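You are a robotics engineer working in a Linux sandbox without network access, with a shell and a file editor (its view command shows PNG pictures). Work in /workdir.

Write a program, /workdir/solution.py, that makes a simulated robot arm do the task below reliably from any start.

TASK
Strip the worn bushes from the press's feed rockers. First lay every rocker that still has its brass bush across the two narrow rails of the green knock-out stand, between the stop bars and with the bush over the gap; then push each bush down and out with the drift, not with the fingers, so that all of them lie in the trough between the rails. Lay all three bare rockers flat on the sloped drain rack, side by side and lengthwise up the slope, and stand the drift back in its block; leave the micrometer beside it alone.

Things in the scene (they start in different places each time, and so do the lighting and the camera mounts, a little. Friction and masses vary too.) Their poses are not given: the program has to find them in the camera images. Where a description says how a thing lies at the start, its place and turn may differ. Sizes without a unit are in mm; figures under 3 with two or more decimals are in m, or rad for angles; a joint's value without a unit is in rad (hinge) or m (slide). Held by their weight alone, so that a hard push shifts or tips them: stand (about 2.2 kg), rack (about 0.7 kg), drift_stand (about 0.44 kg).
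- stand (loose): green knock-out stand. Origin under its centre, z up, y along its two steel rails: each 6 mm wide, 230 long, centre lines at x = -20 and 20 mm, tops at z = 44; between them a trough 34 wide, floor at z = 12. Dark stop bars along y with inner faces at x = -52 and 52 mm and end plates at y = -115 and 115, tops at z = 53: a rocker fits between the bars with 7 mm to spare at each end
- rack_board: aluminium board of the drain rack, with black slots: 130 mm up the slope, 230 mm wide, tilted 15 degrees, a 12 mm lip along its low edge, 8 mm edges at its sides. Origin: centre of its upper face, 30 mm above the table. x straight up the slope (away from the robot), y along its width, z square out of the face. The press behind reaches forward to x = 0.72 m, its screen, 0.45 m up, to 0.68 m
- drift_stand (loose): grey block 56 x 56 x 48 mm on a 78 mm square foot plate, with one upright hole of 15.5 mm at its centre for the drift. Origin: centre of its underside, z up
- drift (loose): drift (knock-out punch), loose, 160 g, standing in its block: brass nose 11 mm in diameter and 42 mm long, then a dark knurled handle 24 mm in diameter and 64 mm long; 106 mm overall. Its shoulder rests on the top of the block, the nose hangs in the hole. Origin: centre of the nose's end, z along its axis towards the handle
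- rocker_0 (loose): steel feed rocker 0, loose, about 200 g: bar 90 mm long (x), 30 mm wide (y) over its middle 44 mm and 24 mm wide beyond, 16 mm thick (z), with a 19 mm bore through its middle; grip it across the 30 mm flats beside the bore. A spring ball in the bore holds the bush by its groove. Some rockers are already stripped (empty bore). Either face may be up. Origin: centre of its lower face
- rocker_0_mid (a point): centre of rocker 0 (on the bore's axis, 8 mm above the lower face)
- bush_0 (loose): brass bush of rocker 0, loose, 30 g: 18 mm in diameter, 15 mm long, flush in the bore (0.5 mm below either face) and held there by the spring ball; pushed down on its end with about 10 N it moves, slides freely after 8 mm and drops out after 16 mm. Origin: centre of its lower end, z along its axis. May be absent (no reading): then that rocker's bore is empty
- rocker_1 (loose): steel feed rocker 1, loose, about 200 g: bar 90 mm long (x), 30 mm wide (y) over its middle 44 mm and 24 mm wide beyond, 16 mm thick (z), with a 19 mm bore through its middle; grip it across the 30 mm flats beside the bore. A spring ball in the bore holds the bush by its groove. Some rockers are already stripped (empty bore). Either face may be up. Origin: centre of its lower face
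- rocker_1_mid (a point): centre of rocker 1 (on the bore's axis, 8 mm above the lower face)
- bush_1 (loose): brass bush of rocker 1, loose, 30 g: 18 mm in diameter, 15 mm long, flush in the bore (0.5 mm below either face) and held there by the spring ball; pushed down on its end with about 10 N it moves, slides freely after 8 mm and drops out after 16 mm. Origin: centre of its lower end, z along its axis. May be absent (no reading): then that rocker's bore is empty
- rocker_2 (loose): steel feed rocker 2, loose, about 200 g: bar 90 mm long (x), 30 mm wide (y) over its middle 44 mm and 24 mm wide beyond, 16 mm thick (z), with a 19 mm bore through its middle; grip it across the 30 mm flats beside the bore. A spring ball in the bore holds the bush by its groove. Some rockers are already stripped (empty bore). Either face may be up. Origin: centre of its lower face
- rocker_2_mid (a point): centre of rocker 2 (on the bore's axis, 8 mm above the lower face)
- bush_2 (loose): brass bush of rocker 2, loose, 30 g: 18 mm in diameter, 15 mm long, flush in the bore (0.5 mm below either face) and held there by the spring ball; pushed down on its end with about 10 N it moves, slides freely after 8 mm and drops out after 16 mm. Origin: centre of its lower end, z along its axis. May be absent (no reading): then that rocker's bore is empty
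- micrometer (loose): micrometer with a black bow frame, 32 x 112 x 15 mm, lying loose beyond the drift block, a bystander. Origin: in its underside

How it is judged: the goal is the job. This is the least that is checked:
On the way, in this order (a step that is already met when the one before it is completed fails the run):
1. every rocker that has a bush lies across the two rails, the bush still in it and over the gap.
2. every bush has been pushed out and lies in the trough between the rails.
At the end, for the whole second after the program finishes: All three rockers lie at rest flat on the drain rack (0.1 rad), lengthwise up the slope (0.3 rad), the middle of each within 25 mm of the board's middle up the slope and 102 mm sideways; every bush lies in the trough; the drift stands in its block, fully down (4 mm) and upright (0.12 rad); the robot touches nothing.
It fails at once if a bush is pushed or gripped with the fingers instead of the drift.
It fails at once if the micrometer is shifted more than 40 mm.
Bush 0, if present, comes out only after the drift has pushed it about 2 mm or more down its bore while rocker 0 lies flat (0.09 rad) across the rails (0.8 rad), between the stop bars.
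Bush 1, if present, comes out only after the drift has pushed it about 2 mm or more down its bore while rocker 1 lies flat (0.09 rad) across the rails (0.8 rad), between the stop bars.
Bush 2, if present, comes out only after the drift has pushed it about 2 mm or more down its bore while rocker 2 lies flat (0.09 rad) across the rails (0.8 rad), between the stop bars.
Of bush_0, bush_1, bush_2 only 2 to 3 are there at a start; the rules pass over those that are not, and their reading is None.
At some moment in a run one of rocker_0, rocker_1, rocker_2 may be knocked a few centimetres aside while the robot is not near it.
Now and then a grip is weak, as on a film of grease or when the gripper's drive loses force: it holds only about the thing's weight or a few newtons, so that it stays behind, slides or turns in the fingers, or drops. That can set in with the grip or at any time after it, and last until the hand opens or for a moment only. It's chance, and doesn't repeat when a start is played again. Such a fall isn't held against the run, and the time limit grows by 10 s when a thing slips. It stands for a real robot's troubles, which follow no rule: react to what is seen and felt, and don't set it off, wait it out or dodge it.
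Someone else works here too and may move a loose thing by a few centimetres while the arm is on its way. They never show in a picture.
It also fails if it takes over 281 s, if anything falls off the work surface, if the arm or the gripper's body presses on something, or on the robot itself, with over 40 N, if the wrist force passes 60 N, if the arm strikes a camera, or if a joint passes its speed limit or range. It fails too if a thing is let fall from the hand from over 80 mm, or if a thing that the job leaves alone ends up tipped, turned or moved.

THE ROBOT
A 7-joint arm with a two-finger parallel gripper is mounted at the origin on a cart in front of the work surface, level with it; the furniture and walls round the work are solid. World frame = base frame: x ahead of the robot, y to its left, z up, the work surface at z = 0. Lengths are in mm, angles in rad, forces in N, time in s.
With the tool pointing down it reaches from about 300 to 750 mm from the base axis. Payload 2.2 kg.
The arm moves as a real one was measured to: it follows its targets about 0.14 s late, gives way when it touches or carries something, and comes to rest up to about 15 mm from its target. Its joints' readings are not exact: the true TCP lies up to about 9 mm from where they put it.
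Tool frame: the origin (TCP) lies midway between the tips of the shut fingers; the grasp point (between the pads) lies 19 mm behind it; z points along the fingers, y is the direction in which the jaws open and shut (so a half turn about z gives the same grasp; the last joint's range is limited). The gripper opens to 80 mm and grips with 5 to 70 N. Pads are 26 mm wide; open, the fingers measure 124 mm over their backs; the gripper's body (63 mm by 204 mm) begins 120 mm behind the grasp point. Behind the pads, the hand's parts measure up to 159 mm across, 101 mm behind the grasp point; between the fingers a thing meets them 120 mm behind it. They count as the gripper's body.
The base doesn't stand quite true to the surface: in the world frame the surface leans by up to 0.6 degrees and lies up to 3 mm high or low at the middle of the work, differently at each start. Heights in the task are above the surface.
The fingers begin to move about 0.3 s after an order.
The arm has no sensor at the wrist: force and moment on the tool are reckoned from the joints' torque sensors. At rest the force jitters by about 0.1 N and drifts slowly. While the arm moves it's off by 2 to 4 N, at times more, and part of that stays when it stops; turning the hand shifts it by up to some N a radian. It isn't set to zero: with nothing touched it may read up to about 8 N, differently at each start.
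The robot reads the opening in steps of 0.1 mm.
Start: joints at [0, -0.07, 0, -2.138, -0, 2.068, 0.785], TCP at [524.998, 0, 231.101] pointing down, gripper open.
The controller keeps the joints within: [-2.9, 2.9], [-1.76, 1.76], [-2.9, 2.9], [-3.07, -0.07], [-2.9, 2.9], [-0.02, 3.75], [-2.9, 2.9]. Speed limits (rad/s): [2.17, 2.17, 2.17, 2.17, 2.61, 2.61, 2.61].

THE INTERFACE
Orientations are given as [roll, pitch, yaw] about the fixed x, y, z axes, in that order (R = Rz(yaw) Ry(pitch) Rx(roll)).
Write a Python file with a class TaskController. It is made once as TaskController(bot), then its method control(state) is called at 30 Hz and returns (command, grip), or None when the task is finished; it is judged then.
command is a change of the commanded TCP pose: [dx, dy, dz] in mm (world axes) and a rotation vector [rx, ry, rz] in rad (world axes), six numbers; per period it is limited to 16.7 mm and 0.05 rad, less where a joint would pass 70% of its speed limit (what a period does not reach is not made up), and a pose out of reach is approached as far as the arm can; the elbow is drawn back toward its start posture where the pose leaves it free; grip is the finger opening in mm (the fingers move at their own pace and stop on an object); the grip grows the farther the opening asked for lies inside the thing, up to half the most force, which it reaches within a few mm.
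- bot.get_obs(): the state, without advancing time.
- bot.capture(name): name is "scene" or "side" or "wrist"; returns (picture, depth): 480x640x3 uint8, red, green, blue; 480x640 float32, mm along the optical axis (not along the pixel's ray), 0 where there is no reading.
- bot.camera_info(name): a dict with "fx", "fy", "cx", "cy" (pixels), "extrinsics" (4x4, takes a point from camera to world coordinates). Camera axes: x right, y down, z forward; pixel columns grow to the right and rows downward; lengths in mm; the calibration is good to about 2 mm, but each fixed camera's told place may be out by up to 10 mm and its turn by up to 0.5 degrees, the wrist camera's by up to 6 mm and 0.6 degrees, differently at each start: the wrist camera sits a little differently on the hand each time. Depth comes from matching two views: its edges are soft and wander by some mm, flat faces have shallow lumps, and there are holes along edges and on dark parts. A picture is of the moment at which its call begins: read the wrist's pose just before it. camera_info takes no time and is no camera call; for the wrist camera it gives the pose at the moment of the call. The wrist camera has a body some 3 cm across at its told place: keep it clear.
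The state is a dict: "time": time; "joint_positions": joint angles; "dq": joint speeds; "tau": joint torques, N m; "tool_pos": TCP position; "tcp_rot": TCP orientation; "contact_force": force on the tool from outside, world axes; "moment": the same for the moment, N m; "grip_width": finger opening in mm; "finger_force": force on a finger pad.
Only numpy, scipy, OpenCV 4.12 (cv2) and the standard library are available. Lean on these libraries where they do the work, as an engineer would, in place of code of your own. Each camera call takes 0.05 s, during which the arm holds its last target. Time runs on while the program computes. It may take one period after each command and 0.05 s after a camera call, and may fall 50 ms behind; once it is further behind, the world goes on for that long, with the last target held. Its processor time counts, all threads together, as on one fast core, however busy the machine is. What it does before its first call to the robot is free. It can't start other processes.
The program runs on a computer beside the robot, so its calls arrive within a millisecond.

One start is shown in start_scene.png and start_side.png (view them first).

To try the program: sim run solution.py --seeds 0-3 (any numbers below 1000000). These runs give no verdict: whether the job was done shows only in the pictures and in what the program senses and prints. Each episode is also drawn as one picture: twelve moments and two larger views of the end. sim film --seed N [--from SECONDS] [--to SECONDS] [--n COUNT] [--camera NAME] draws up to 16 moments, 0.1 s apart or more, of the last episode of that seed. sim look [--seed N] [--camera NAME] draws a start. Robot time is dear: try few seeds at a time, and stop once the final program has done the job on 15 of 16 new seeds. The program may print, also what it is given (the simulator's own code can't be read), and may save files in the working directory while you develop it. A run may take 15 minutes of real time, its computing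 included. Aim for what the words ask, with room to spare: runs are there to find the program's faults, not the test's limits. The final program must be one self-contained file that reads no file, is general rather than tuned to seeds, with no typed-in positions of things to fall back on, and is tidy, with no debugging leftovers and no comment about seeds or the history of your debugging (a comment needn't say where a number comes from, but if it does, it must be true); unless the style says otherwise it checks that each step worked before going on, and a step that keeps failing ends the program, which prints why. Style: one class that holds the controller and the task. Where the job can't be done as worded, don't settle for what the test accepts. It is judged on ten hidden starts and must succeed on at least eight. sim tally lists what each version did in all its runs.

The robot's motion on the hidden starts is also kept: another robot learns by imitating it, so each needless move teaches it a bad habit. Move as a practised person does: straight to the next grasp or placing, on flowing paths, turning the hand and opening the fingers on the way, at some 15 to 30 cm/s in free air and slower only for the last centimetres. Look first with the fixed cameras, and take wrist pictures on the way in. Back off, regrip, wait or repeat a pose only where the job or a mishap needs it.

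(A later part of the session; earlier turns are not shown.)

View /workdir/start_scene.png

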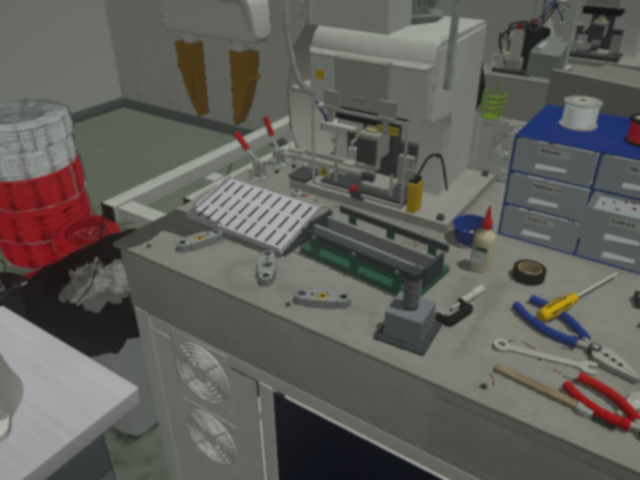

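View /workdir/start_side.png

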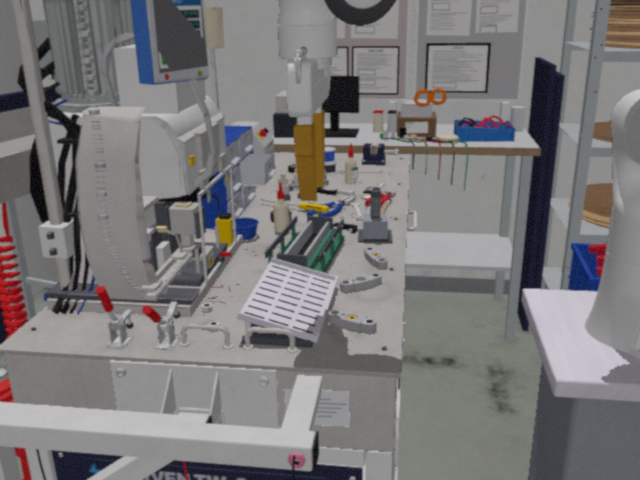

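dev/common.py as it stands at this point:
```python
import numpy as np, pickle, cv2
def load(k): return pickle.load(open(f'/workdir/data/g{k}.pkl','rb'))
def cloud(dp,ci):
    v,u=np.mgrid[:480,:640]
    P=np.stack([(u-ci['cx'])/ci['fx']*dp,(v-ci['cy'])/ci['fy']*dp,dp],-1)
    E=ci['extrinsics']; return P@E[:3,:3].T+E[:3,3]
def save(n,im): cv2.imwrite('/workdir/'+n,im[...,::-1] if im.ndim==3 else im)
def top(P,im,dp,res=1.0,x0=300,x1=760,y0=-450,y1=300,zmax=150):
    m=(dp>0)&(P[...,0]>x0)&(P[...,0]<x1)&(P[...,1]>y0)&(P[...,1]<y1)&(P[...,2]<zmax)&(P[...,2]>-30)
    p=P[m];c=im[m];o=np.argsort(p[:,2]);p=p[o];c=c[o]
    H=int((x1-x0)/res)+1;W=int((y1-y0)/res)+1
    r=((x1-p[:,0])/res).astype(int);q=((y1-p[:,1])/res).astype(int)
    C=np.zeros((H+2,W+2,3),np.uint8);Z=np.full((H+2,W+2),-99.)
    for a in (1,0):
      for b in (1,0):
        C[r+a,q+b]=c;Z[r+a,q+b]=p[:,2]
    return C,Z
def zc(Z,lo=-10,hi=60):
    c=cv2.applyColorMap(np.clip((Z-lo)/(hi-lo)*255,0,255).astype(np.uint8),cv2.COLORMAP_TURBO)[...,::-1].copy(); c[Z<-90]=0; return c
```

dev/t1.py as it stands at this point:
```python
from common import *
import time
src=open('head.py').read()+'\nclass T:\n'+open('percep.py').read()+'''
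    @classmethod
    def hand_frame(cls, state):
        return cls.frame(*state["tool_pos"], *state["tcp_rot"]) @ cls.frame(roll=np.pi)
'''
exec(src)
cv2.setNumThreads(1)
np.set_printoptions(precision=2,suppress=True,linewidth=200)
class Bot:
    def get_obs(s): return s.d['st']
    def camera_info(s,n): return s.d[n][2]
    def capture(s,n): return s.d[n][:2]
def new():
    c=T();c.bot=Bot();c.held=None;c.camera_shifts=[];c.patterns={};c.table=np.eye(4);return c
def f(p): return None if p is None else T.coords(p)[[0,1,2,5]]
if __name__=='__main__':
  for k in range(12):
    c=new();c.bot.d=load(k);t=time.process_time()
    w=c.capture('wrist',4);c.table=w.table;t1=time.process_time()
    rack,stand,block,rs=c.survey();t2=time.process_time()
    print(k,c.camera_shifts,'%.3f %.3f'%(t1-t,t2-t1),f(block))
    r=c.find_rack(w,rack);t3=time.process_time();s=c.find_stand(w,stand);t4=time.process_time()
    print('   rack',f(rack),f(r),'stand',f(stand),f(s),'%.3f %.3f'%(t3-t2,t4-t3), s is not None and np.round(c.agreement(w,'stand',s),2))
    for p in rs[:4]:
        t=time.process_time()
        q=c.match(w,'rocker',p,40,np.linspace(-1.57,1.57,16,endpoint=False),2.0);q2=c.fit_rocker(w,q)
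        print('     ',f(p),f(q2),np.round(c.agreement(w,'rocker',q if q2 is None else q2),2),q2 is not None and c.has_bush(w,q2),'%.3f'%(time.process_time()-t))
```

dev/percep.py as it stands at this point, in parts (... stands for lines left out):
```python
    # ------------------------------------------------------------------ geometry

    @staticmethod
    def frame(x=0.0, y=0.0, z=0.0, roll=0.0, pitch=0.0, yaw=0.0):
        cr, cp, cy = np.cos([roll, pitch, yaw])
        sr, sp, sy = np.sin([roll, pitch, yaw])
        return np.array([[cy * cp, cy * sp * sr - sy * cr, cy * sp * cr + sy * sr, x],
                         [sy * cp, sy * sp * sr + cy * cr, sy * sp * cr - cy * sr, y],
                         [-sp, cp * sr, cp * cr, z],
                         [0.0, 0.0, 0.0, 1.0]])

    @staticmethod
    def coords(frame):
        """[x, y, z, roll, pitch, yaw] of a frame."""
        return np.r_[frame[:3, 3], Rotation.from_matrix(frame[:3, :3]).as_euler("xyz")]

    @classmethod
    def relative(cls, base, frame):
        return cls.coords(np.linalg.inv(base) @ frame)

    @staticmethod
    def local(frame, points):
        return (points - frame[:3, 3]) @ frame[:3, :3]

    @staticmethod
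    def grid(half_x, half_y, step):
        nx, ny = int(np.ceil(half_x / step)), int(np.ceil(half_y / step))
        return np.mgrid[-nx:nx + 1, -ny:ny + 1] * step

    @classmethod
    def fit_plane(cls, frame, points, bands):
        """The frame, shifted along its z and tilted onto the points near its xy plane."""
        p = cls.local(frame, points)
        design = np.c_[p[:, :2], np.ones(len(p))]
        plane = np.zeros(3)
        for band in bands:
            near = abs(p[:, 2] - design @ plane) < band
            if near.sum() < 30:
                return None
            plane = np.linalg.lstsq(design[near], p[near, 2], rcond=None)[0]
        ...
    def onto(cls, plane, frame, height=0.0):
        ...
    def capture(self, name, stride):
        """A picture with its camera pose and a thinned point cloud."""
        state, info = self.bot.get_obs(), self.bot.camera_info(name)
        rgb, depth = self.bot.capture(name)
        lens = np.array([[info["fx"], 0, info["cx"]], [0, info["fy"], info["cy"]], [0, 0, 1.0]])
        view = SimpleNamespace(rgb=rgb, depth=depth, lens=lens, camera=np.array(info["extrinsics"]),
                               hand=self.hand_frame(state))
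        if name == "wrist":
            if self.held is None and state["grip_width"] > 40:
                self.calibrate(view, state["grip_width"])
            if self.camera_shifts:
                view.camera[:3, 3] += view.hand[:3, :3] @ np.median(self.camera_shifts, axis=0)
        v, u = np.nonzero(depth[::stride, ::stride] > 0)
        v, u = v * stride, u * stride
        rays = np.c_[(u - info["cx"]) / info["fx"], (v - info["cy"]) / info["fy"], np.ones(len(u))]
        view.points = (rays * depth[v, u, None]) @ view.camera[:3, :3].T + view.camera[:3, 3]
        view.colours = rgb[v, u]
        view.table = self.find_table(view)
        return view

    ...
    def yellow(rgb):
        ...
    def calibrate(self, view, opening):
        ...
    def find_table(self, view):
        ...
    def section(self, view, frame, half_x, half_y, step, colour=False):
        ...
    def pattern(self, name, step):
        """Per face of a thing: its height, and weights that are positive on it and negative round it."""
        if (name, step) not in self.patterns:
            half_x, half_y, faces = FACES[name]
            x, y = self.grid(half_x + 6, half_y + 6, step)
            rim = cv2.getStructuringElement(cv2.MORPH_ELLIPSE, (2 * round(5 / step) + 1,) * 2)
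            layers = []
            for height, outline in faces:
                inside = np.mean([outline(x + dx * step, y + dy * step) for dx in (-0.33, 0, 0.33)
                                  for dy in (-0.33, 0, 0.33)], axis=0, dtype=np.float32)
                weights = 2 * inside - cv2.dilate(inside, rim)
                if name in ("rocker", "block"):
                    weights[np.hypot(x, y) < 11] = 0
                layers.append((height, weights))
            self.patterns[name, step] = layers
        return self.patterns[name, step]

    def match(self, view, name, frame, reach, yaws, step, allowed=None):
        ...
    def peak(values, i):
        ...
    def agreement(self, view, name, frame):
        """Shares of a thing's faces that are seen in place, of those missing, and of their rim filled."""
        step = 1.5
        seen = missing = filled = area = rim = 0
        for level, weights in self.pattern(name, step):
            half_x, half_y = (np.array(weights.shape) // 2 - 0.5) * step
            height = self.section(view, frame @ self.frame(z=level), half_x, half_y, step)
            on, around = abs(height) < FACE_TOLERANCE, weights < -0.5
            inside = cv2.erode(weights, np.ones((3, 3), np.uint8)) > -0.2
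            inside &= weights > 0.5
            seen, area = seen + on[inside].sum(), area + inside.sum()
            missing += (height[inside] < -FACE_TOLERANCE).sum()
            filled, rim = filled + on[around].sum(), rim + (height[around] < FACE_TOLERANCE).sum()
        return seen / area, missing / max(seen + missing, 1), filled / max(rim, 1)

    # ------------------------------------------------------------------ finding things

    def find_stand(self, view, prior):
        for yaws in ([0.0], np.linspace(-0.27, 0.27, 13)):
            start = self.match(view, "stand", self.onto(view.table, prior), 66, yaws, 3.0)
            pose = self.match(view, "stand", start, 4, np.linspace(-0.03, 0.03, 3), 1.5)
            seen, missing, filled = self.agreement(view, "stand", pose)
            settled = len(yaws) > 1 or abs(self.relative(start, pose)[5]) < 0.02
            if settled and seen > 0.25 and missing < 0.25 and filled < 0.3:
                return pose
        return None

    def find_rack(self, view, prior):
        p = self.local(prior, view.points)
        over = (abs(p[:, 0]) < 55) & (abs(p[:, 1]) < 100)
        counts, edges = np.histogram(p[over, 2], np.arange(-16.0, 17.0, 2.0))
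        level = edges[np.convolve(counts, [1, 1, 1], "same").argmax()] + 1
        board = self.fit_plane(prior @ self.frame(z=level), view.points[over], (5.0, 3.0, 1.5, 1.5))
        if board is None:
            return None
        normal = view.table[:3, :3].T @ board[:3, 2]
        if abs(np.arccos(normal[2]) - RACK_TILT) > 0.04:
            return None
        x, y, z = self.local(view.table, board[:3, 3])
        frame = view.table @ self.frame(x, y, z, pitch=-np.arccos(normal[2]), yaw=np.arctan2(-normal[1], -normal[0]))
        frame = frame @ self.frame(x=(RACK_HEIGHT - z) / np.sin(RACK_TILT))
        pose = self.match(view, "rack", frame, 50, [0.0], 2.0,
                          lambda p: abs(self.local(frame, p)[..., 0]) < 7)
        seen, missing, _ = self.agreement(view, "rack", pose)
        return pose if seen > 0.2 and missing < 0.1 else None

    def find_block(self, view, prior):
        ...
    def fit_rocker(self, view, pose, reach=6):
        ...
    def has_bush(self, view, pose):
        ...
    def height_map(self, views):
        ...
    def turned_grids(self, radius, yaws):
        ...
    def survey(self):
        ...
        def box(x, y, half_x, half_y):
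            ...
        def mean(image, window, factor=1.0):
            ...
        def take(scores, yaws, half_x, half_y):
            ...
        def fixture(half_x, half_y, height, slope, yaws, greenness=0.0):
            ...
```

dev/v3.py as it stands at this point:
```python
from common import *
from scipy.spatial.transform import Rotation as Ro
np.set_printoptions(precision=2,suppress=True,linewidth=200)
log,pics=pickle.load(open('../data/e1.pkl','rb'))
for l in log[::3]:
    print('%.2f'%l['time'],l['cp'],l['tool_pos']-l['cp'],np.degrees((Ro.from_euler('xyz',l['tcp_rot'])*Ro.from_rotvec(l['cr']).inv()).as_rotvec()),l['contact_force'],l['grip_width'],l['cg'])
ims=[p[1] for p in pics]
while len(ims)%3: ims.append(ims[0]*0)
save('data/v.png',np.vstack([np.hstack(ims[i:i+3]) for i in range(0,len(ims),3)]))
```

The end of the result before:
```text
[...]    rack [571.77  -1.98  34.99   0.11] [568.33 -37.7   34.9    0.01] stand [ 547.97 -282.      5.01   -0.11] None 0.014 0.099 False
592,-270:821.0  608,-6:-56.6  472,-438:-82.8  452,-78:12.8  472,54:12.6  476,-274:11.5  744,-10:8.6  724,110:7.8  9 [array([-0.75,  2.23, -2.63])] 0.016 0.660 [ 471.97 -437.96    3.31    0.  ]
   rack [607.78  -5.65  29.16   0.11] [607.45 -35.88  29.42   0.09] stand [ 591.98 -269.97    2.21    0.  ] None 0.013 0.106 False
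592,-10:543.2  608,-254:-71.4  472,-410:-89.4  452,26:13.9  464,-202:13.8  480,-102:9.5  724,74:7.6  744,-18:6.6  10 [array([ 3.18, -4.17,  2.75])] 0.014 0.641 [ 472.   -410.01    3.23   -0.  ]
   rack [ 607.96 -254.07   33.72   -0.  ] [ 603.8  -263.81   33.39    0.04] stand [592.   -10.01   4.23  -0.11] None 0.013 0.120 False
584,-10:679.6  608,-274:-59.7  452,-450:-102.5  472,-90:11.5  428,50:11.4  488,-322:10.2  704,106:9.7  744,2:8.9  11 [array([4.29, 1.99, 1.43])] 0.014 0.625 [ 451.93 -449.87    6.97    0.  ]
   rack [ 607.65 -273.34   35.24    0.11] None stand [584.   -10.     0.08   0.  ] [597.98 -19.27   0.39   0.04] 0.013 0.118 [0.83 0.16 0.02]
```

```bash
cd /workdir/dev; cat >> head.py <<'E'
# Motion.
PERIOD = 1 / 30
LAG = 0.165
GAIN_P, GAIN_I = 0.7, 4.5
BIAS_LIMIT = np.array([18.0, 18.0, 18.0, 0.07, 0.07, 0.07])
ACROSS = np.array([1.0, 1.0, 0.0, 1.0, 1.0, 1.0])
CRUISE = 88.0
LOOK_RANGE, LOOK_INTERVAL = 130.0, 0.3

# Task.
ROCKER_OPENING, DRIFT_OPENING, SQUEEZE = 46.0, 44.0, 9.0
ROCKER_GRIP_DEPTH, DRIFT_GRIP_HEIGHT = 13.0, 64.0
SLOTS = (-60.0, 0.0, 60.0)
PUSH_DEPTH = 21.0
TRIES = 5


class TaskController:
    """Runs the job as a generator that gives up control once per period."""

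    class Mishap(Exception):
        """A step did not work; what to do next is decided afresh."""

    def __init__(self, bot):
        cv2.setNumThreads(1)
        self.bot = bot
        self.patterns = {}
        self.camera_shifts = []
        self.table = np.eye(4)
        self.stand = self.rack = self.block = self.drift = None
        self.rockers, self.spare_places = [], []
        self.held = None
        self.state = self.hand = self.now = None
        self.opening = 80.0
        self.goal = self.command = None
        self.strokes = []
        self.trail = deque(maxlen=20)
        self.bias, self.error = np.zeros(6), np.zeros(6)
        self.looking = None
        self.job = self.run()
        for name in FACES:
            for step in (0.7, 1.0, 1.5, 2.0, 3.0):
                self.pattern(name, step)

    def control(self, state):
        self.sense(state)
        if self.goal is None:
            self.goal, self.command = self.coords(self.hand), self.hand
        if self.looking is not None and next(self.looking, "done") == "done":
            self.looking = None
        self.sense(self.bot.get_obs())
        if next(self.job, "done") == "done":
            return None
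        self.sense(self.bot.get_obs())
        return self.servo(), self.opening

    def sense(self, state):
        self.state, self.now, self.hand = state, state["time"], self.hand_frame(state)

    def say(self, text):
        print(f"{self.now:6.1f} s  {text}")

E
python3 - <<'E'
s=open('percep.py').read()
s=s.replace('''    @staticmethod
    def coords(frame):''','''    @classmethod
    def hand_frame(cls, state):
        return cls.frame(*state["tool_pos"], *state["tcp_rot"]) @ cls.frame(roll=np.pi)

    @staticmethod
    def coords(frame):''')
open('percep.py','w').write(s)
E
cat > motion.py <<'E'
    # ------------------------------------------------------------------ motion

    def reference(self):
        """Where the hand is wanted now: the goal, less what is left of the strokes under way."""
        pose = self.goal.copy()
        for start, duration, change in self.strokes:
            pose -= change * (1 + np.cos(np.pi * np.clip((self.now - start) / duration, 0, 1))) / 2
        return pose

    def stroke(self, change, speed=230.0):
        """Add a smooth move to those under way; returns the time at which it ends."""
        duration = 0.3 + max(np.linalg.norm(change[:3]) / speed, np.linalg.norm(change[3:]) / 0.95)
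        self.strokes.append((self.now, duration, change))
        self.goal = self.goal + change
        return self.now + duration

    def stroke_to_height(self, z, speed=230.0):
        return self.stroke(np.array([0, 0, z - self.goal[2], 0, 0, 0]), speed)

    def halt(self):
        self.goal, self.strokes = self.reference(), []

    def servo(self):
        """The next command: the reference, plus feedback against the joints' friction and the load."""
        self.strokes = [s for s in self.strokes if s[0] + s[1] > self.now]
        wanted = self.reference()
        self.trail.append(np.r_[self.now, wanted])
        times, *poses = np.transpose(self.trail)
        due = np.array([np.interp(self.now - LAG, times, p) for p in poses])
        self.error = self.difference(self.frame(*due), self.hand)
        if self.held is not None:
            self.error[:3] += np.cross(self.error[3:], self.hand[:3, :3] @ self.held.in_hand[:3, 3])
        pace = np.hypot(np.linalg.norm(wanted[:2] - due[:2]) / 15, np.linalg.norm(wanted[3:] - due[3:]) / 0.08)
        self.bias = np.clip(self.bias + GAIN_I * PERIOD * self.error / (1 + pace ** 2), -BIAS_LIMIT, BIAS_LIMIT)
        step = self.difference(self.displaced(self.frame(*wanted), self.bias + GAIN_P * self.error), self.command)
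        x, y = self.command[:2, 3]
        wrist_turn = step[5] - (x * step[1] - y * step[0]) / (x * x + y * y)
        step /= max(1.0, np.linalg.norm(step[:3]) / 14, np.linalg.norm(step[3:]) / 0.048, abs(wrist_turn) / 0.055)
        self.command = self.displaced(self.command, step)
        return step

    @staticmethod
    def difference(frame, other):
        turn = Rotation.from_matrix(frame[:3, :3] @ other[:3, :3].T).as_rotvec()
        return np.r_[frame[:3, 3] - other[:3, 3], turn]

    @staticmethod
    def displaced(frame, step):
        moved = frame.copy()
        moved[:3, :3] = Rotation.from_rotvec(step[3:]).as_matrix() @ frame[:3, :3]
        moved[:3, 3] += step[:3]
        return moved

    def tick(self):
        """Let one period pass, watching the grip."""
        yield
        thing = self.held
        if thing is not None and self.state["grip_width"] < thing.width - 4:
            self.held, thing.lost = None, True
            thing.pose = self.hand @ thing.in_hand
            raise self.Mishap(f"{thing.name} slipped out of the fingers")

    def wait(self, done, timeout):
        deadline = self.now + timeout
        while not done() and self.now < deadline:
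            yield from self.tick()
        return done()

    def height(self, point):
        return self.local(self.table, point[:3])[2]

    def level(self, point, height):
        """World z of a height over the table at a point."""
        return point[2] - self.height(point) + height

    def cruise_height(self, target):
        """World z at which the hand and its load clear everything on the way to a target."""
        hanging = 0.0 if self.held is None else max(0.0, -self.held.in_hand[2, 3])
        clear = CRUISE + hanging
        if self.held is not self.drift and not self.drift.lost:
            path = np.linspace(self.goal[:2], target[:2], 30)
            gaps = np.linalg.norm(path - self.drift.pose[:2, 3], axis=1)
            if gaps.min() < min(75.0, max(gaps[0], 50) - 5, max(gaps[-1], 50) - 5):
                clear = DRIFT_LENGTH + 34
        return self.level(target, clear)

    def approach(self, thing, aim, hover, tolerance, slack=26.0):
        """Rise, cross and sink to `hover` over the hand pose that aim() gives, in one flowing move,
        measuring `thing` with the wrist camera on the way in. Returns with the hand lined up to
        within `tolerance` and still sinking."""
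        began, target = self.now, aim()
        cruise = max(self.cruise_height(target), target[2] + hover)
        if cruise > self.goal[2] + 2:
            self.stroke_to_height(cruise)
        yield from self.wait(lambda: self.reference()[2] > cruise - slack, 3)
        arrival = self.stroke(np.r_[target[:2], cruise, target[3:]] - self.goal)
        next_look, sinking = self.now, False
        while True:
            target = aim()
            away = np.linalg.norm(target[:2] - self.hand[:2, 3])
            change = (target - self.goal) * ACROSS
            if sinking and np.linalg.norm(change[:2]) > 10:
                raise self.Mishap(f"{thing.name} moved under the hand")
            if np.linalg.norm(change[:2]) > 0.2 or abs(change[3:]).max() > 0.006:
                arrival = max(arrival, self.stroke(change))
            left = abs(self.goal - self.reference())
            recent = thing.seen_at > began and np.linalg.norm(thing.seen_from[:2] - target[:2]) < 70
            if not sinking and recent and np.linalg.norm(left[:2]) < 14 and left[3:].max() < 0.12:
                sinking, arrival = True, self.stroke_to_height(target[2] + hover, 200.0)
            if sinking and left[2] < 14 and self.off_target(target) < tolerance:
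                self.looking = None
                return
            if self.now > arrival + (3.0 if sinking else 0.8):
                thing.lost = not sinking
                raise self.Mishap(f"could not line up with {thing.name}" if sinking else f"{thing.name} is not in sight")
            if self.looking is None and away < LOOK_RANGE and self.now > next_look and (left[2] > 8 or not sinking):
                self.looking, next_look = self.look(thing), self.now + LOOK_INTERVAL
            yield from self.tick()

    def off_target(self, target):
        """How far sideways the fingertips, or what they hold, are from where the target pose puts them."""
        offset = np.eye(4) if self.held is None else self.held.in_hand
        miss = self.difference(self.frame(*target) @ offset, self.hand @ offset)
        return max(np.linalg.norm(miss[:2]), 30 * np.linalg.norm(miss[3:]))

    def lower(self, z, speed, give, early=0.0):
        """The last, slow part of a descent. Backs off if the hand stays more than `give` above its path."""
        end = self.stroke_to_height(z, speed)
        while self.now < end + LAG - early:
            if -self.error[2] > give:
                self.halt()
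                raise self.Mishap("the hand met something on the way down")
            yield from self.tick()

    def rise(self):
        self.bias[2] = max(self.bias[2], 0.0)
        self.stroke_to_height(max(self.cruise_height(self.goal), self.goal[2] + 20))

    def grip(self, thing):
        self.opening = thing.width - SQUEEZE
        yield from self.wait(lambda: self.state["finger_force"] > 15, 1.2)
        if abs(self.state["grip_width"] - thing.width) > 3:
            yield from self.release(thing.width + 16)
            raise self.Mishap(f"the fingers did not close on {thing.name}")
        self.held, thing.in_hand = thing, np.linalg.inv(self.hand) @ thing.pose
        thing.in_hand[1, 3] = 0.0

    def release(self, opening):
        thing, self.held, self.opening = self.held, None, opening
        if thing is not None:
            thing.pose = self.hand @ thing.in_hand
        width = self.state["grip_width"]
        yield from self.wait(lambda: self.state["grip_width"] > min(width + 3, opening - 1), 1.5)

E
cat > task.py <<'E'
    # ------------------------------------------------------------------ keeping track

    def new_thing(self, name, pose, **more):
        return SimpleNamespace(name=name, pose=pose, seen_at=-1.0, seen_from=np.zeros(3), lost=False,
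                               in_hand=np.eye(4), **more)

    def note(self, thing, pose, view):
        if pose is not None:
            thing.pose, thing.lost = pose, False
            thing.seen_at, thing.seen_from = view.time, view.hand[:3, 3]

    def support(self, rocker):
        """The stand or the rack, if a rocker lies over it."""
        for fixture, half_x in ((self.stand, 57), (self.rack, 65)):
            x, y, _ = self.local(fixture.pose, rocker.pose[:3, 3])
            if abs(x) < half_x and abs(y) < 120 and rocker is not self.held:
                return fixture
        return None

    def look(self, thing):
        """Take a wrist picture and bring a thing, what it lies on and its neighbours up to date."""
        view = self.capture("wrist", 4)
        self.table = view.table
        if self.held is not None:
            self.check_load(view)
        yield
        if thing is self.drift or thing is self.block:
            self.track_block(view)
            return
        fixture = thing if thing is self.stand or thing is self.rack else self.support(thing)
        if fixture is None:
            self.track_rocker(view, thing)
            return
        riders = [r for r in self.rockers if not r.lost and self.support(r) is fixture]
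        pose = (self.find_stand if fixture is self.stand else self.find_rack)(view, fixture.pose)
        if pose is not None:
            for rocker in riders:
                rocker.pose = pose @ np.linalg.inv(fixture.pose) @ rocker.pose
        self.note(fixture, pose, view)
        for rocker in sorted(riders, key=lambda r: r is not thing):
            yield
            self.track_rocker(view, rocker)

    def track_rocker(self, view, rocker, reach=60):
        others = [r.pose[:3, 3] for r in self.rockers if r is not rocker and not r.lost]

        def vacant(points):
            return np.all([np.linalg.norm(points - p, axis=-1) > 22 for p in others] or True, axis=0)

        pose = self.fit_rocker(view, rocker.pose, reach=8)
        if pose is None or not vacant(pose[:3, 3]):
            fixture = self.support(rocker)
            plane = self.rack.pose if fixture is self.rack else view.table
            start = self.onto(plane, rocker.pose, ROCKER_THICK + (RAIL_TOP if fixture is self.stand else 0))
            yaws = np.linspace(-np.pi / 2, np.pi / 2, 14, endpoint=False)
            pose = self.fit_rocker(view, self.match(view, "rocker", start, reach, yaws, 2.0, vacant))
        if pose is not None and vacant(pose[:3, 3]):
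            self.note(rocker, pose, view)
            bush = self.has_bush(view, pose)
            rocker.bush = rocker.bush if bush is None else bush

    def track_block(self, view):
        pose = self.find_block(view, self.block.pose)
        self.note(self.block, pose, view)
        if pose is not None and self.held is not self.drift:
            drift = self.match(view, "drift", pose @ self.frame(z=BLOCK_TOP - NOSE_LENGTH), 8, [0.0], 0.7)
            seen, missing, _ = self.agreement(view, "drift", drift)
            if seen > 0.4 and missing < 0.2:
                self.note(self.drift, drift, view)

    def check_load(self, view):
        thing = self.held
        if thing is not self.drift:
            pose = self.fit_rocker(view, view.hand @ thing.in_hand)
            if pose is not None:
                thing.in_hand = np.linalg.inv(view.hand) @ pose

    def seated(self, rocker):
        """Whether a rocker lies flat across the rails with its bore over the gap."""
        x, y, z, roll, pitch, yaw = self.relative(self.stand.pose, rocker.pose)
        return (not rocker.lost and abs(x) < 7.5 and abs(y) < 100 and abs(z - RAIL_TOP - ROCKER_THICK) < 3
                and np.hypot(roll, pitch) < 0.06 and abs(np.sin(yaw)) < 0.5)

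    def racked(self, rocker):
        x, y, z, roll, pitch, yaw = self.relative(self.rack.pose, rocker.pose)
        return (not rocker.lost and abs(x) < 22 and abs(y) < 95 and abs(z - ROCKER_THICK) < 3
                and np.hypot(roll, pitch) < 0.06 and abs(np.sin(yaw)) < 0.2)

    # ------------------------------------------------------------------ the job

    def facing_forward(self, pose):
        """Of a rocker's two equal frames, the one that needs the least turn of the hand."""
        keep = pose[:2, 0] @ (np.array([1.0, 0.0]) + 0.3 * self.frame(*self.goal)[:2, 0]) > 0
        return pose if keep else pose @ self.frame(yaw=np.pi)

    def pick_rocker(self, rocker):
        def aim():
            return self.coords(self.facing_forward(rocker.pose) @ self.frame(z=-ROCKER_GRIP_DEPTH))

        self.opening = ROCKER_OPENING
        yield from self.approach(rocker, aim, hover=ROCKER_GRIP_DEPTH + 12, tolerance=4.0)
        if rocker.bush and self.seated(rocker):
            raise self.Mishap(f"{rocker.name} still has its bush")
        yield from self.lower(aim()[2], 90.0, give=9.0, early=0.25)
        rocker.pose = self.facing_forward(rocker.pose)
        yield from self.grip(rocker)
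        self.rise()

    def free_slot(self, fixture, wish):
        """The place along a fixture nearest to `wish` that leaves room for the fingers."""
        taken = [self.local(fixture.pose, r.pose[:3, 3])[1] for r in self.rockers
                 if not r.lost and self.support(r) is fixture]
        room = lambda y: min([abs(y - t) for t in taken], default=np.inf)
        slots = [y for y in SLOTS if room(y) > 52]
        return min(slots, key=lambda y: abs(y - wish)) if slots else max(np.arange(-84.0, 85.0, 2.0), key=room)

    def lay_rocker(self, rocker, fixture):
        on_stand = fixture is self.stand
        x, z = (0.0, RAIL_TOP + ROCKER_THICK) if on_stand else (-6.0, ROCKER_THICK)
        wish = self.local(fixture.pose, self.hand[:3, 3])[1]

        def aim():
            place = fixture.pose @ self.frame(x, self.free_slot(fixture, wish), z)
            return self.coords(place @ np.linalg.inv(rocker.in_hand))

        yield from self.approach(fixture, aim, hover=19.0 if on_stand else 15.0, tolerance=3.0)
        yield from self.lower(aim()[2] - 1.5, 70.0, give=8.0, early=0.15)
        yield from self.release(ROCKER_OPENING)
        self.rise()
        released = self.now
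        self.looking = self.look(rocker)
        yield from self.wait(lambda: self.looking is None, 1.0)
        if rocker.seen_at < released or not (self.seated if on_stand else self.racked)(rocker):
            raise self.Mishap(f"{rocker.name} does not lie well on {fixture.name}")
        self.say(f"{rocker.name} lies on {fixture.name}")

    def shift(self, rocker):
        """Take a rocker to the stand if it has a bush, or else to the rack."""
        yield from self.pick_rocker(rocker)
        yield from self.lay_rocker(rocker, self.rack if rocker.bush is False else self.stand)

    def nose_at(self, place):
        """The hand pose that stands the held drift on a place, with the hand facing forward."""
        nose = self.onto(place, self.frame(*place[:3, 3]))
        return self.coords(nose @ np.linalg.inv(self.drift.in_hand))

    def pick_drift(self):
        def aim():
            self.drift.pose = self.onto(self.drift.pose, self.frame(*self.drift.pose[:3, 3]))
            return self.coords(self.drift.pose @ self.frame(z=DRIFT_GRIP_HEIGHT))

        self.opening = DRIFT_OPENING
        yield from self.approach(self.drift, aim, hover=DRIFT_LENGTH - DRIFT_GRIP_HEIGHT + 16, tolerance=3.0)
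        yield from self.lower(aim()[2], 130.0, give=12.0, early=0.25)
        yield from self.grip(self.drift)
        self.rise()

    def push_bush(self, rocker):
        yield from self.approach(rocker, lambda: self.nose_at(rocker.pose), hover=10.0, tolerance=1.3, slack=14.0)
        yield from self.lower(self.nose_at(rocker.pose)[2] - PUSH_DEPTH, 40.0, give=18.0)
        bottom = self.goal[2] + 2
        if not (yield from self.wait(lambda: self.hand[2, 3] < bottom, 1.0)):
            raise self.Mishap(f"the bush of {rocker.name} does not give")
        rocker.bush = False
        self.say(f"pushed the bush of {rocker.name} out")
        self.rise()

    def stow_drift(self):
        def aim():
            return self.nose_at(self.block.pose @ self.frame(z=BLOCK_TOP))

        yield from self.approach(self.block, aim, hover=9.0, tolerance=0.8, slack=14.0)
        yield from self.lower(aim()[2] - NOSE_LENGTH - 1.0, 55.0, give=7.0, early=0.15)
        yield from self.release(DRIFT_OPENING)
        self.stroke_to_height(self.level(self.goal, DRIFT_LENGTH + 34))
        released = self.now
        self.looking = self.look(self.drift)
        yield from self.wait(lambda: self.looking is None, 1.0)
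        if self.drift.seen_at < released:
            raise self.Mishap("the drift does not stand in its block")
        self.say("the drift stands in its block")

    def look_round(self):
        rack, stand, block, places = self.survey()
        self.rack, self.stand = self.new_thing("the rack", rack), self.new_thing("the stand", stand)
        self.block = self.new_thing("the block", block)
        self.drift = self.new_thing("the drift", block @ self.frame(z=BLOCK_TOP - NOSE_LENGTH), width=2 * HANDLE_RADIUS)
        self.rockers = [self.new_thing(f"rocker {name}", pose, width=ROCKER_WIDTH, bush=None)
                        for name, pose in zip("ABC", sorted(places[:3], key=lambda p: -p[1, 3]))]

    def run(self):
        view = self.capture("wrist", 4)
        self.table = view.table
        self.look_round()
        for rocker in self.rockers:
            self.track_rocker(view, rocker, 30)
        yield
        try:
            for rocker in self.rockers:
                yield from self.shift(rocker)
            yield from self.pick_drift()
            for rocker in self.rockers[::-1]:
                if rocker.bush:
                    yield from self.push_bush(rocker)
            yield from self.stow_drift()
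            for rocker in self.rockers[::-1]:
                if not self.racked(rocker):
                    yield from self.shift(rocker)
        except self.Mishap as mishap:
            self.say(f"{mishap}")
        yield from self.wait(lambda: False, 0.6)
E
sed -i 's/hand=self.hand_frame(state))/hand=self.hand_frame(state), time=state["time"])/' percep.py
cat > rec.py <<'E'


_Base = TaskController
import pickle, os, time as _t, traceback
class TaskController(_Base):
    def __init__(s, bot):
        s.L=[];s.V=[];s.N=[];s.msgs=[]
        super().__init__(bot)
    def capture(s,name,stride):
        v=super().capture(name,stride)
        s.V.append(dict(name=name,rgb=v.rgb,depth=v.depth,lens=v.lens,camera=v.camera,hand=v.hand,time=v.time,table=v.table,width=s.state['grip_width'],
            held=None if s.held is None else (s.held.name,s.held.in_hand.copy()),
            things={t.name:t.pose.copy() for t in [s.stand,s.rack,s.block,s.drift]+s.rockers if t is not None}))
        return v
    def note(s,thing,pose,view):
        s.N.append((view.time,thing.name,None if pose is None else s.coords(pose)));super().note(thing,pose,view)
    def say(s,t):
        s.msgs.append((s.now,t));super().say(t)
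    def inject(s,r): return r
    def control(s,st):
        t=_t.process_time()
        try: r=super().control(st)
        except Exception:
            print(traceback.format_exc());r=None
        if r is None:
            k=0
            while os.path.exists(f'data/r{k}.pkl'): k+=1
            pickle.dump((s.L,s.V,s.N,s.msgs),open(f'data/r{k}.pkl','wb'));print('log',k)
        else:
            r=s.inject(r)
            s.L.append(dict(s.state,ref=s.reference(),goal=s.goal.copy(),err=s.error.copy(),bias=s.bias.copy(),open=r[1],cpu=_t.process_time()-t,held=s.held and s.held.name,pose=s.coords(s.hand)))
        return r
E
cat > build.sh <<'E'
cd /workdir/dev; cat head.py percep.py motion.py task.py > ../solution.py; cat ../solution.py rec.py > recorded.py
E
cat > show.py <<'E'
from common import *
import sys
np.set_printoptions(precision=1,suppress=True,linewidth=220,formatter={'float':lambda x:'%6.1f'%x})
L,V,N,M=pickle.load(open(f'/workdir/data/r{sys.argv[1]}.pkl','rb'))
a,b,st=float(sys.argv[2]),float(sys.argv[3]),int(sys.argv[4])
D=np.array([1,1,1,57.3,57.3,57.3])
ev=[(l['time'],'%.2f p%s e%s b%s F%s w%.1f/%.0f ff%.0f cpu%.0f'%(l['time'],(l['pose']*D)[[0,1,2,5]],(l['err']*D)[[0,1,2,4,5]],l['bias'][:3],l['contact_force'],l['grip_width'],l['open'],l['finger_force'],l['cpu']*1000)) for l in (L[::st] if st else [])]
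ev+=[(t,'   %.2f NOTE %s %s'%(t,n,None if p is None else p*D)) for t,n,p in N]+[(t,'   %.2f SAY %s'%(t,m)) for t,m in M]+[(v['time']-1e-6,'   %.2f PIC %d %s %s'%(v['time'],i,v['hand'][:3,3],'' if v['held'] is None else v['held'][1][:3,3])) for i,v in enumerate(V)]
for t,s in sorted(ev,key=lambda e:e[0]):
    if a<=t<=b: print(s)
E
sh build.sh; cd ..; sim run dev/recorded.py --seeds 0
```

```text
seed 0: stopped at 162.82 s: the program took too long in real time, or broke the connection (162.82 s, 0.07 s of it while the program computed)
  peaks (forces smoothed over 0.04 s; joint_speed as a share of its limit): {'wrist_N': 4.69, 'joint_speed': 0.31}
seed 0 drawn, picture: /workdir/pics/film_14_0.png
1 run
```

View /workdir/pics/film_14_0.png

```bash
cd /workdir; ls data pics; free -g
```

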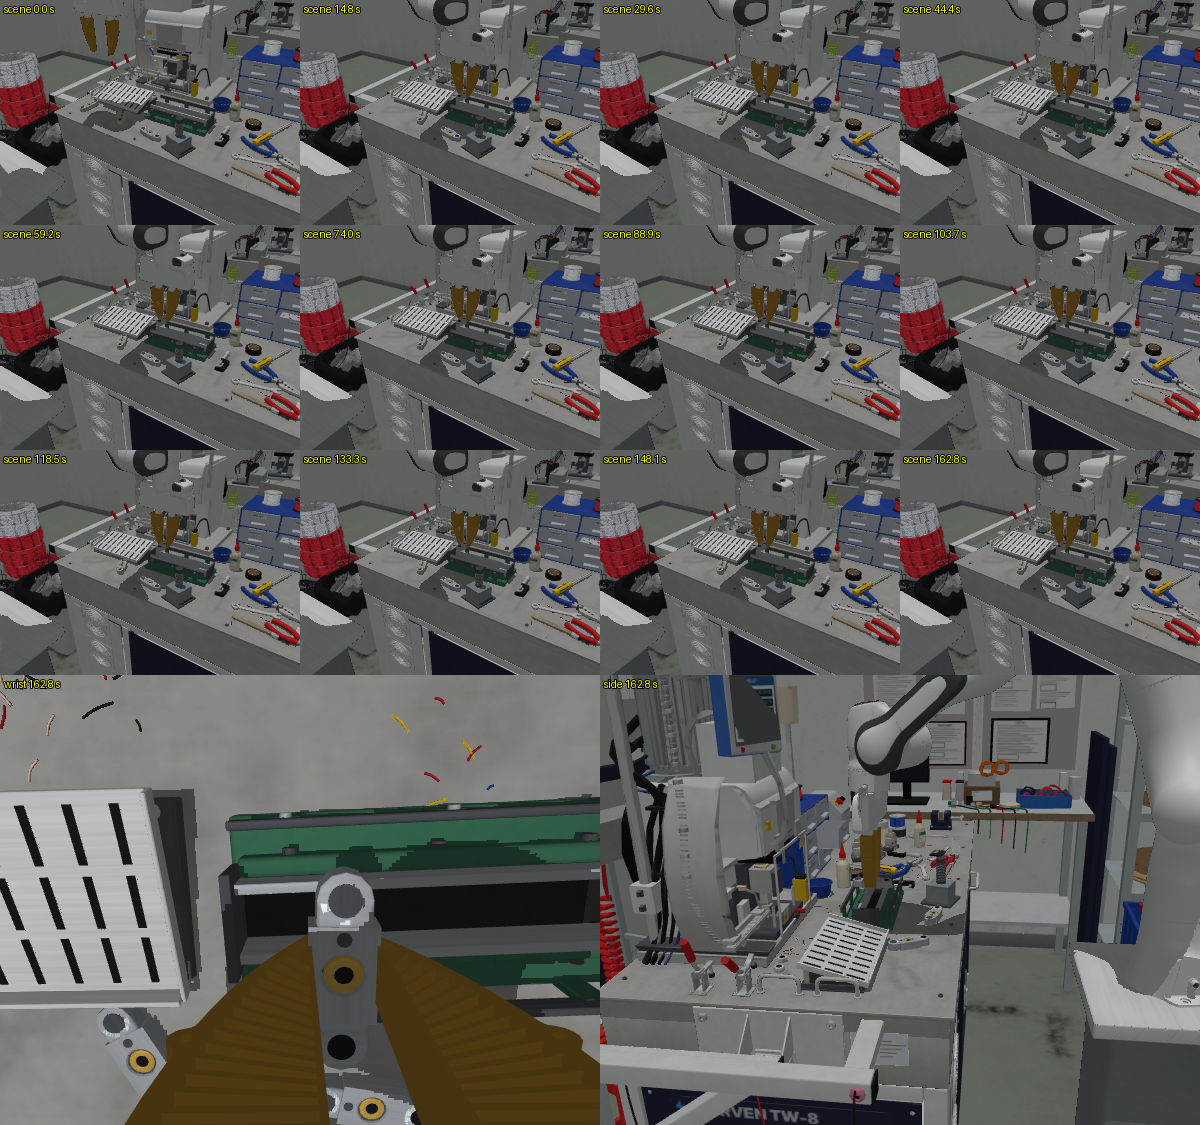

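```text
data:
e1.pkl
g0.pkl
g1.pkl
g10.pkl
g11.pkl
g2.pkl
g3.pkl
g4.pkl
g5.pkl
g6.pkl
g7.pkl
g8.pkl
g9.pkl
v.png
v2.png

pics:
film_13_0.png
film_14_0.png
               total        used        free      shared  buff/cache   available
Mem:               7           0           7           0           0           7
Swap:              0           0           0
```

```bash
cd /workdir/dev; python3 - <<'E'
s=open('motion.py').read()
s=s.replace('''                arrival = max(arrival, self.stroke(change))
''','''                self.stroke(change)
''').replace("(3.0 if sinking else 0.8)","(3.0 if sinking else 1.5)")
open('motion.py','w').write(s)
s=open('rec.py').read()
s=s.replace("        if r is None:\n","        if st['time']>130 or len(s.V)>170: r=None\n        if r is None:\n")
open('rec.py','w').write(s)
E
sh build.sh; cat > t3.py <<'E'
from common import *
import sys,time;sys.path.insert(0,'/workdir')
from solution import *
np.set_printoptions(precision=2,suppress=True,linewidth=200)
class Bot:
    def get_obs(s): return s.d['st']
    def camera_info(s,n): return s.d[n][2]
    def capture(s,n): return s.d[n][:2]
c=TaskController(Bot())
log,pics=pickle.load(open('../data/e1.pkl','rb'))
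for t,im,dp,ci,st in pics:
    c.bot.d=dict(st=st,wrist=(im,dp,ci));v=c.capture('wrist',4)
    if t in('stand','drift','rockC'):
        pr=c.onto(v.table,c.frame(580,-294,0))
        for yaws in([0.],np.linspace(-.27,.27,13)):
            s=c.match(v,'stand',pr,66,yaws,3.);p=c.match(v,'stand',s,4,np.linspace(-.03,.03,3),1.5);print(t,c.coords(s),c.coords(p),np.round(c.agreement(v,'stand',p),2))
    if t=='drift':
        b=c.find_block(v,c.frame(440,-370,0));print(c.coords(b),c.agreement(v,'block',b))
        d=c.match(v,'drift',b@c.frame(z=6),8,[0.],.7);print(c.coords(d),c.agreement(v,'drift',d))
print(c.pattern('stand',3.)[0][1][:,20],c.pattern('stand',3.)[1][1][:,20])
E
python3 t3.py
```

```text
rockC [ 514.02 -268.87    4.21   -0.      0.     -0.  ] [ 512.44 -268.47    4.22   -0.      0.      0.03] [0.01 0.98 0.03]
rockC [ 512.71 -266.43    4.21   -0.      0.01    0.04] [ 512.66 -268.83    4.22   -0.      0.      0.03] [0.01 0.98 0.03]
stand [ 587.19 -234.59    5.33    0.     -0.     -0.  ] [ 586.99 -239.1     5.3     0.     -0.      0.03] [0.54 0.38 0.02]
stand [ 588.69 -294.79    5.05    0.     -0.      0.04] [ 588.69 -294.8     5.05    0.     -0.      0.03] [0.86 0.02 0.03]
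drift [ 514.   -360.02    4.71    0.     -0.     -0.  ] [ 513.61 -355.53    4.73    0.     -0.      0.03] [0.01 0.98 0.01]
drift [ 514.   -360.02    4.71    0.     -0.      0.02] [ 514.08 -360.16    4.71    0.     -0.      0.05] [0.02 0.98 0.01]
[ 434.12 -374.3     4.61    0.      0.     -0.27] (np.float64(0.708969465648855), np.float64(0.004021447721179625), np.float64(0.0053475935828877))
[ 434.63 -373.46   10.61    0.      0.     -0.27] (np.float64(0.9655172413793104), np.float64(0.02097902097902098), np.float64(0.0))
[ 0.  0.  0.  0.  0.  0.  0.  0.  0.  0.  0.  0. -1. -1.  1.  1. -1. -1.  0.  0.  0.  0.  0.  0.  0. -1. -1.  1.  1. -1. -1.  0.  0.  0.  0.  0.  0.  0.  0.  0.  0.  0.  0.] [-0.33 -1.   -0.33  1.   -1.   -1.    0.    0.    0.    0.    0.    0.    0.    0.    0.    0.    0.    0.    0.    0.    0.    0.    0.    0.    0.    0.    0.    0.    0.    0.    0.    0.    0.
  0.    0.    0.    0.   -1.   -1.    1.   -0.33 -1.   -0.33]
```

```bash
cd /workdir/dev; python3 - <<'E'
s=open('percep.py').read()
s=s.replace('''                weights = 2 * inside - cv2.dilate(inside, rim)
''','''                around = cv2.dilate(inside, rim) - inside
                weights = inside - around * min(1.0, inside.sum() / around.sum())
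''').replace("weights < -0.5","weights < -0.3")
a=s.index('    def find_stand');b=s.index('    def find_rack')
s=s[:a]+'''    def find_stand(self, view, prior):
        for yaws in (np.linspace(-0.035, 0.035, 3), np.linspace(-0.28, 0.28, 17)):
            pose = self.match(view, "stand", self.onto(view.table, prior), 66, yaws, 3.0)
            pose = self.match(view, "stand", pose, 4, np.linspace(-0.025, 0.025, 3), 1.5)
            seen, missing, filled = self.agreement(view, "stand", pose)
            if seen > 0.2 and missing < 0.18 and filled < 0.3:
                return pose
        return None

'''+s[b:]
s=s.replace('''            inside = cv2.erode(weights, np.ones((3, 3), np.uint8)) > -0.2
            inside &= weights > 0.5
''','''            inside = (weights > 0.9) & (cv2.erode(weights, np.ones((3, 3), np.uint8)) > -0.1)
''')
open('percep.py','w').write(s)
E
sh build.sh; python3 t3.py; sed -i "s/+'''$/+'''/" t1.py;  OPENBLAS_NUM_THREADS=1 python3 t1.py | grep stand
```

```text
rockC [ 585.17 -294.1     3.95   -0.      0.     -0.  ] [ 586.63 -292.99    3.94   -0.      0.      0.03] [0.3  0.   0.02]
rockC [ 586.59 -293.57    3.94   -0.      0.      0.03] [ 586.73 -292.65    3.94   -0.      0.      0.03] [0.3  0.   0.04]
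stand [ 588.27 -294.86    5.05    0.     -0.     -0.  ] [ 588.6  -294.69    5.05    0.     -0.      0.03] [0.75 0.11 0.03]
stand [ 588.66 -294.77    5.05    0.     -0.      0.04] [ 588.68 -294.68    5.05    0.     -0.      0.03] [0.75 0.1  0.03]
drift [ 585.79 -293.99    5.03    0.     -0.     -0.  ] [ 585.87 -293.87    5.03    0.     -0.      0.03] [0.45 0.1  0.02]
drift [ 585.57 -293.39    5.03    0.     -0.      0.04] [ 585.83 -293.63    5.03    0.     -0.      0.03] [0.45 0.1  0.02]
[ 434.12 -374.3     4.61    0.      0.     -0.27] (np.float64(0.708969465648855), np.float64(0.004021447721179625), np.float64(0.0053475935828877))
[ 434.63 -373.46   10.61    0.      0.     -0.27] (np.float64(0.9708029197080292), np.float64(0.014814814814814815), np.float64(0.0))
[ 0.    0.    0.    0.    0.    0.    0.    0.    0.    0.    0.    0.   -0.48 -0.48  1.    1.   -0.48 -0.48  0.    0.    0.    0.    0.    0.    0.   -0.48 -0.48  1.    1.   -0.48 -0.48  0.    0.
  0.    0.    0.    0.    0.    0.    0.    0.    0.    0.  ] [-0.11 -0.34  0.1   1.   -0.34 -0.34  0.    0.    0.    0.    0.    0.    0.    0.    0.    0.    0.    0.    0.    0.    0.    0.    0.    0.    0.    0.    0.    0.    0.    0.    0.    0.    0.
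  0.    0.    0.    0.   -0.34 -0.34  1.    0.1  -0.34 -0.11]
   rack [599.8  -30.25  35.82  -0.  ] [597.68 -21.62  35.74   0.01] stand [ 579.98 -294.03    3.84   -0.  ] None 0.012 0.119 False
   rack [608.11  -5.84  33.27   0.11] [602.9  -25.33  32.93   0.05] stand [ 584.01 -273.98    4.67   -0.  ] None 0.008 0.080 False
   rack [619.5  -14.03  32.57  -0.11] [614.31 -31.46  32.09  -0.06] stand [ 599.97 -278.      2.05   -0.  ] None 0.008 0.087 False
   rack [ 607.68 -269.86   33.1    -0.1 ] [ 596.66 -277.03   32.96   -0.1 ] stand [595.98   2.01   1.81   0.  ] None 0.011 0.137 False
   rack [ 603.74 -270.04   32.23   -0.11] [ 596.17 -271.63   31.98   -0.11] stand [595.98 -10.     2.52   0.1 ] None 0.010 0.083 False
   rack [612.02 -17.77  32.76   0.11] [609.21 -38.87  32.71   0.05] stand [ 592.   -285.97    4.67   -0.  ] None 0.008 0.085 False
   rack [ 612.07 -261.94   33.31    0.  ] [ 607.22 -269.1    33.1    -0.03] stand [592.01   2.     2.91  -0.  ] [599.79 -19.41   2.93  -0.03] 0.008 0.028 [0.82 0.17 0.01]
   rack [ 607.91 -281.56   34.3     0.  ] [ 604.   -287.87   33.94    0.01] stand [596.    -9.99   0.81   0.  ] None 0.007 0.086 False
   rack [571.77  -1.98  34.99   0.11] [568.33 -37.7   34.9    0.01] stand [ 547.97 -282.      5.01   -0.11] None 0.008 0.078 False
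   rack [607.78  -5.65  29.16   0.11] [607.45 -35.88  29.42   0.09] stand [ 591.98 -269.97    2.21    0.  ] [ 607.23 -281.42    2.46    0.06] 0.013 0.037 [0.23 0.16 0.02]
   rack [ 607.96 -254.07   33.72   -0.  ] [ 603.8  -263.81   33.39    0.04] stand [592.   -10.01   4.23  -0.11] None 0.010 0.090 False
   rack [ 607.65 -273.34   35.24    0.11] None stand [584.   -10.     0.08   0.  ] None 0.009 0.111 False
```

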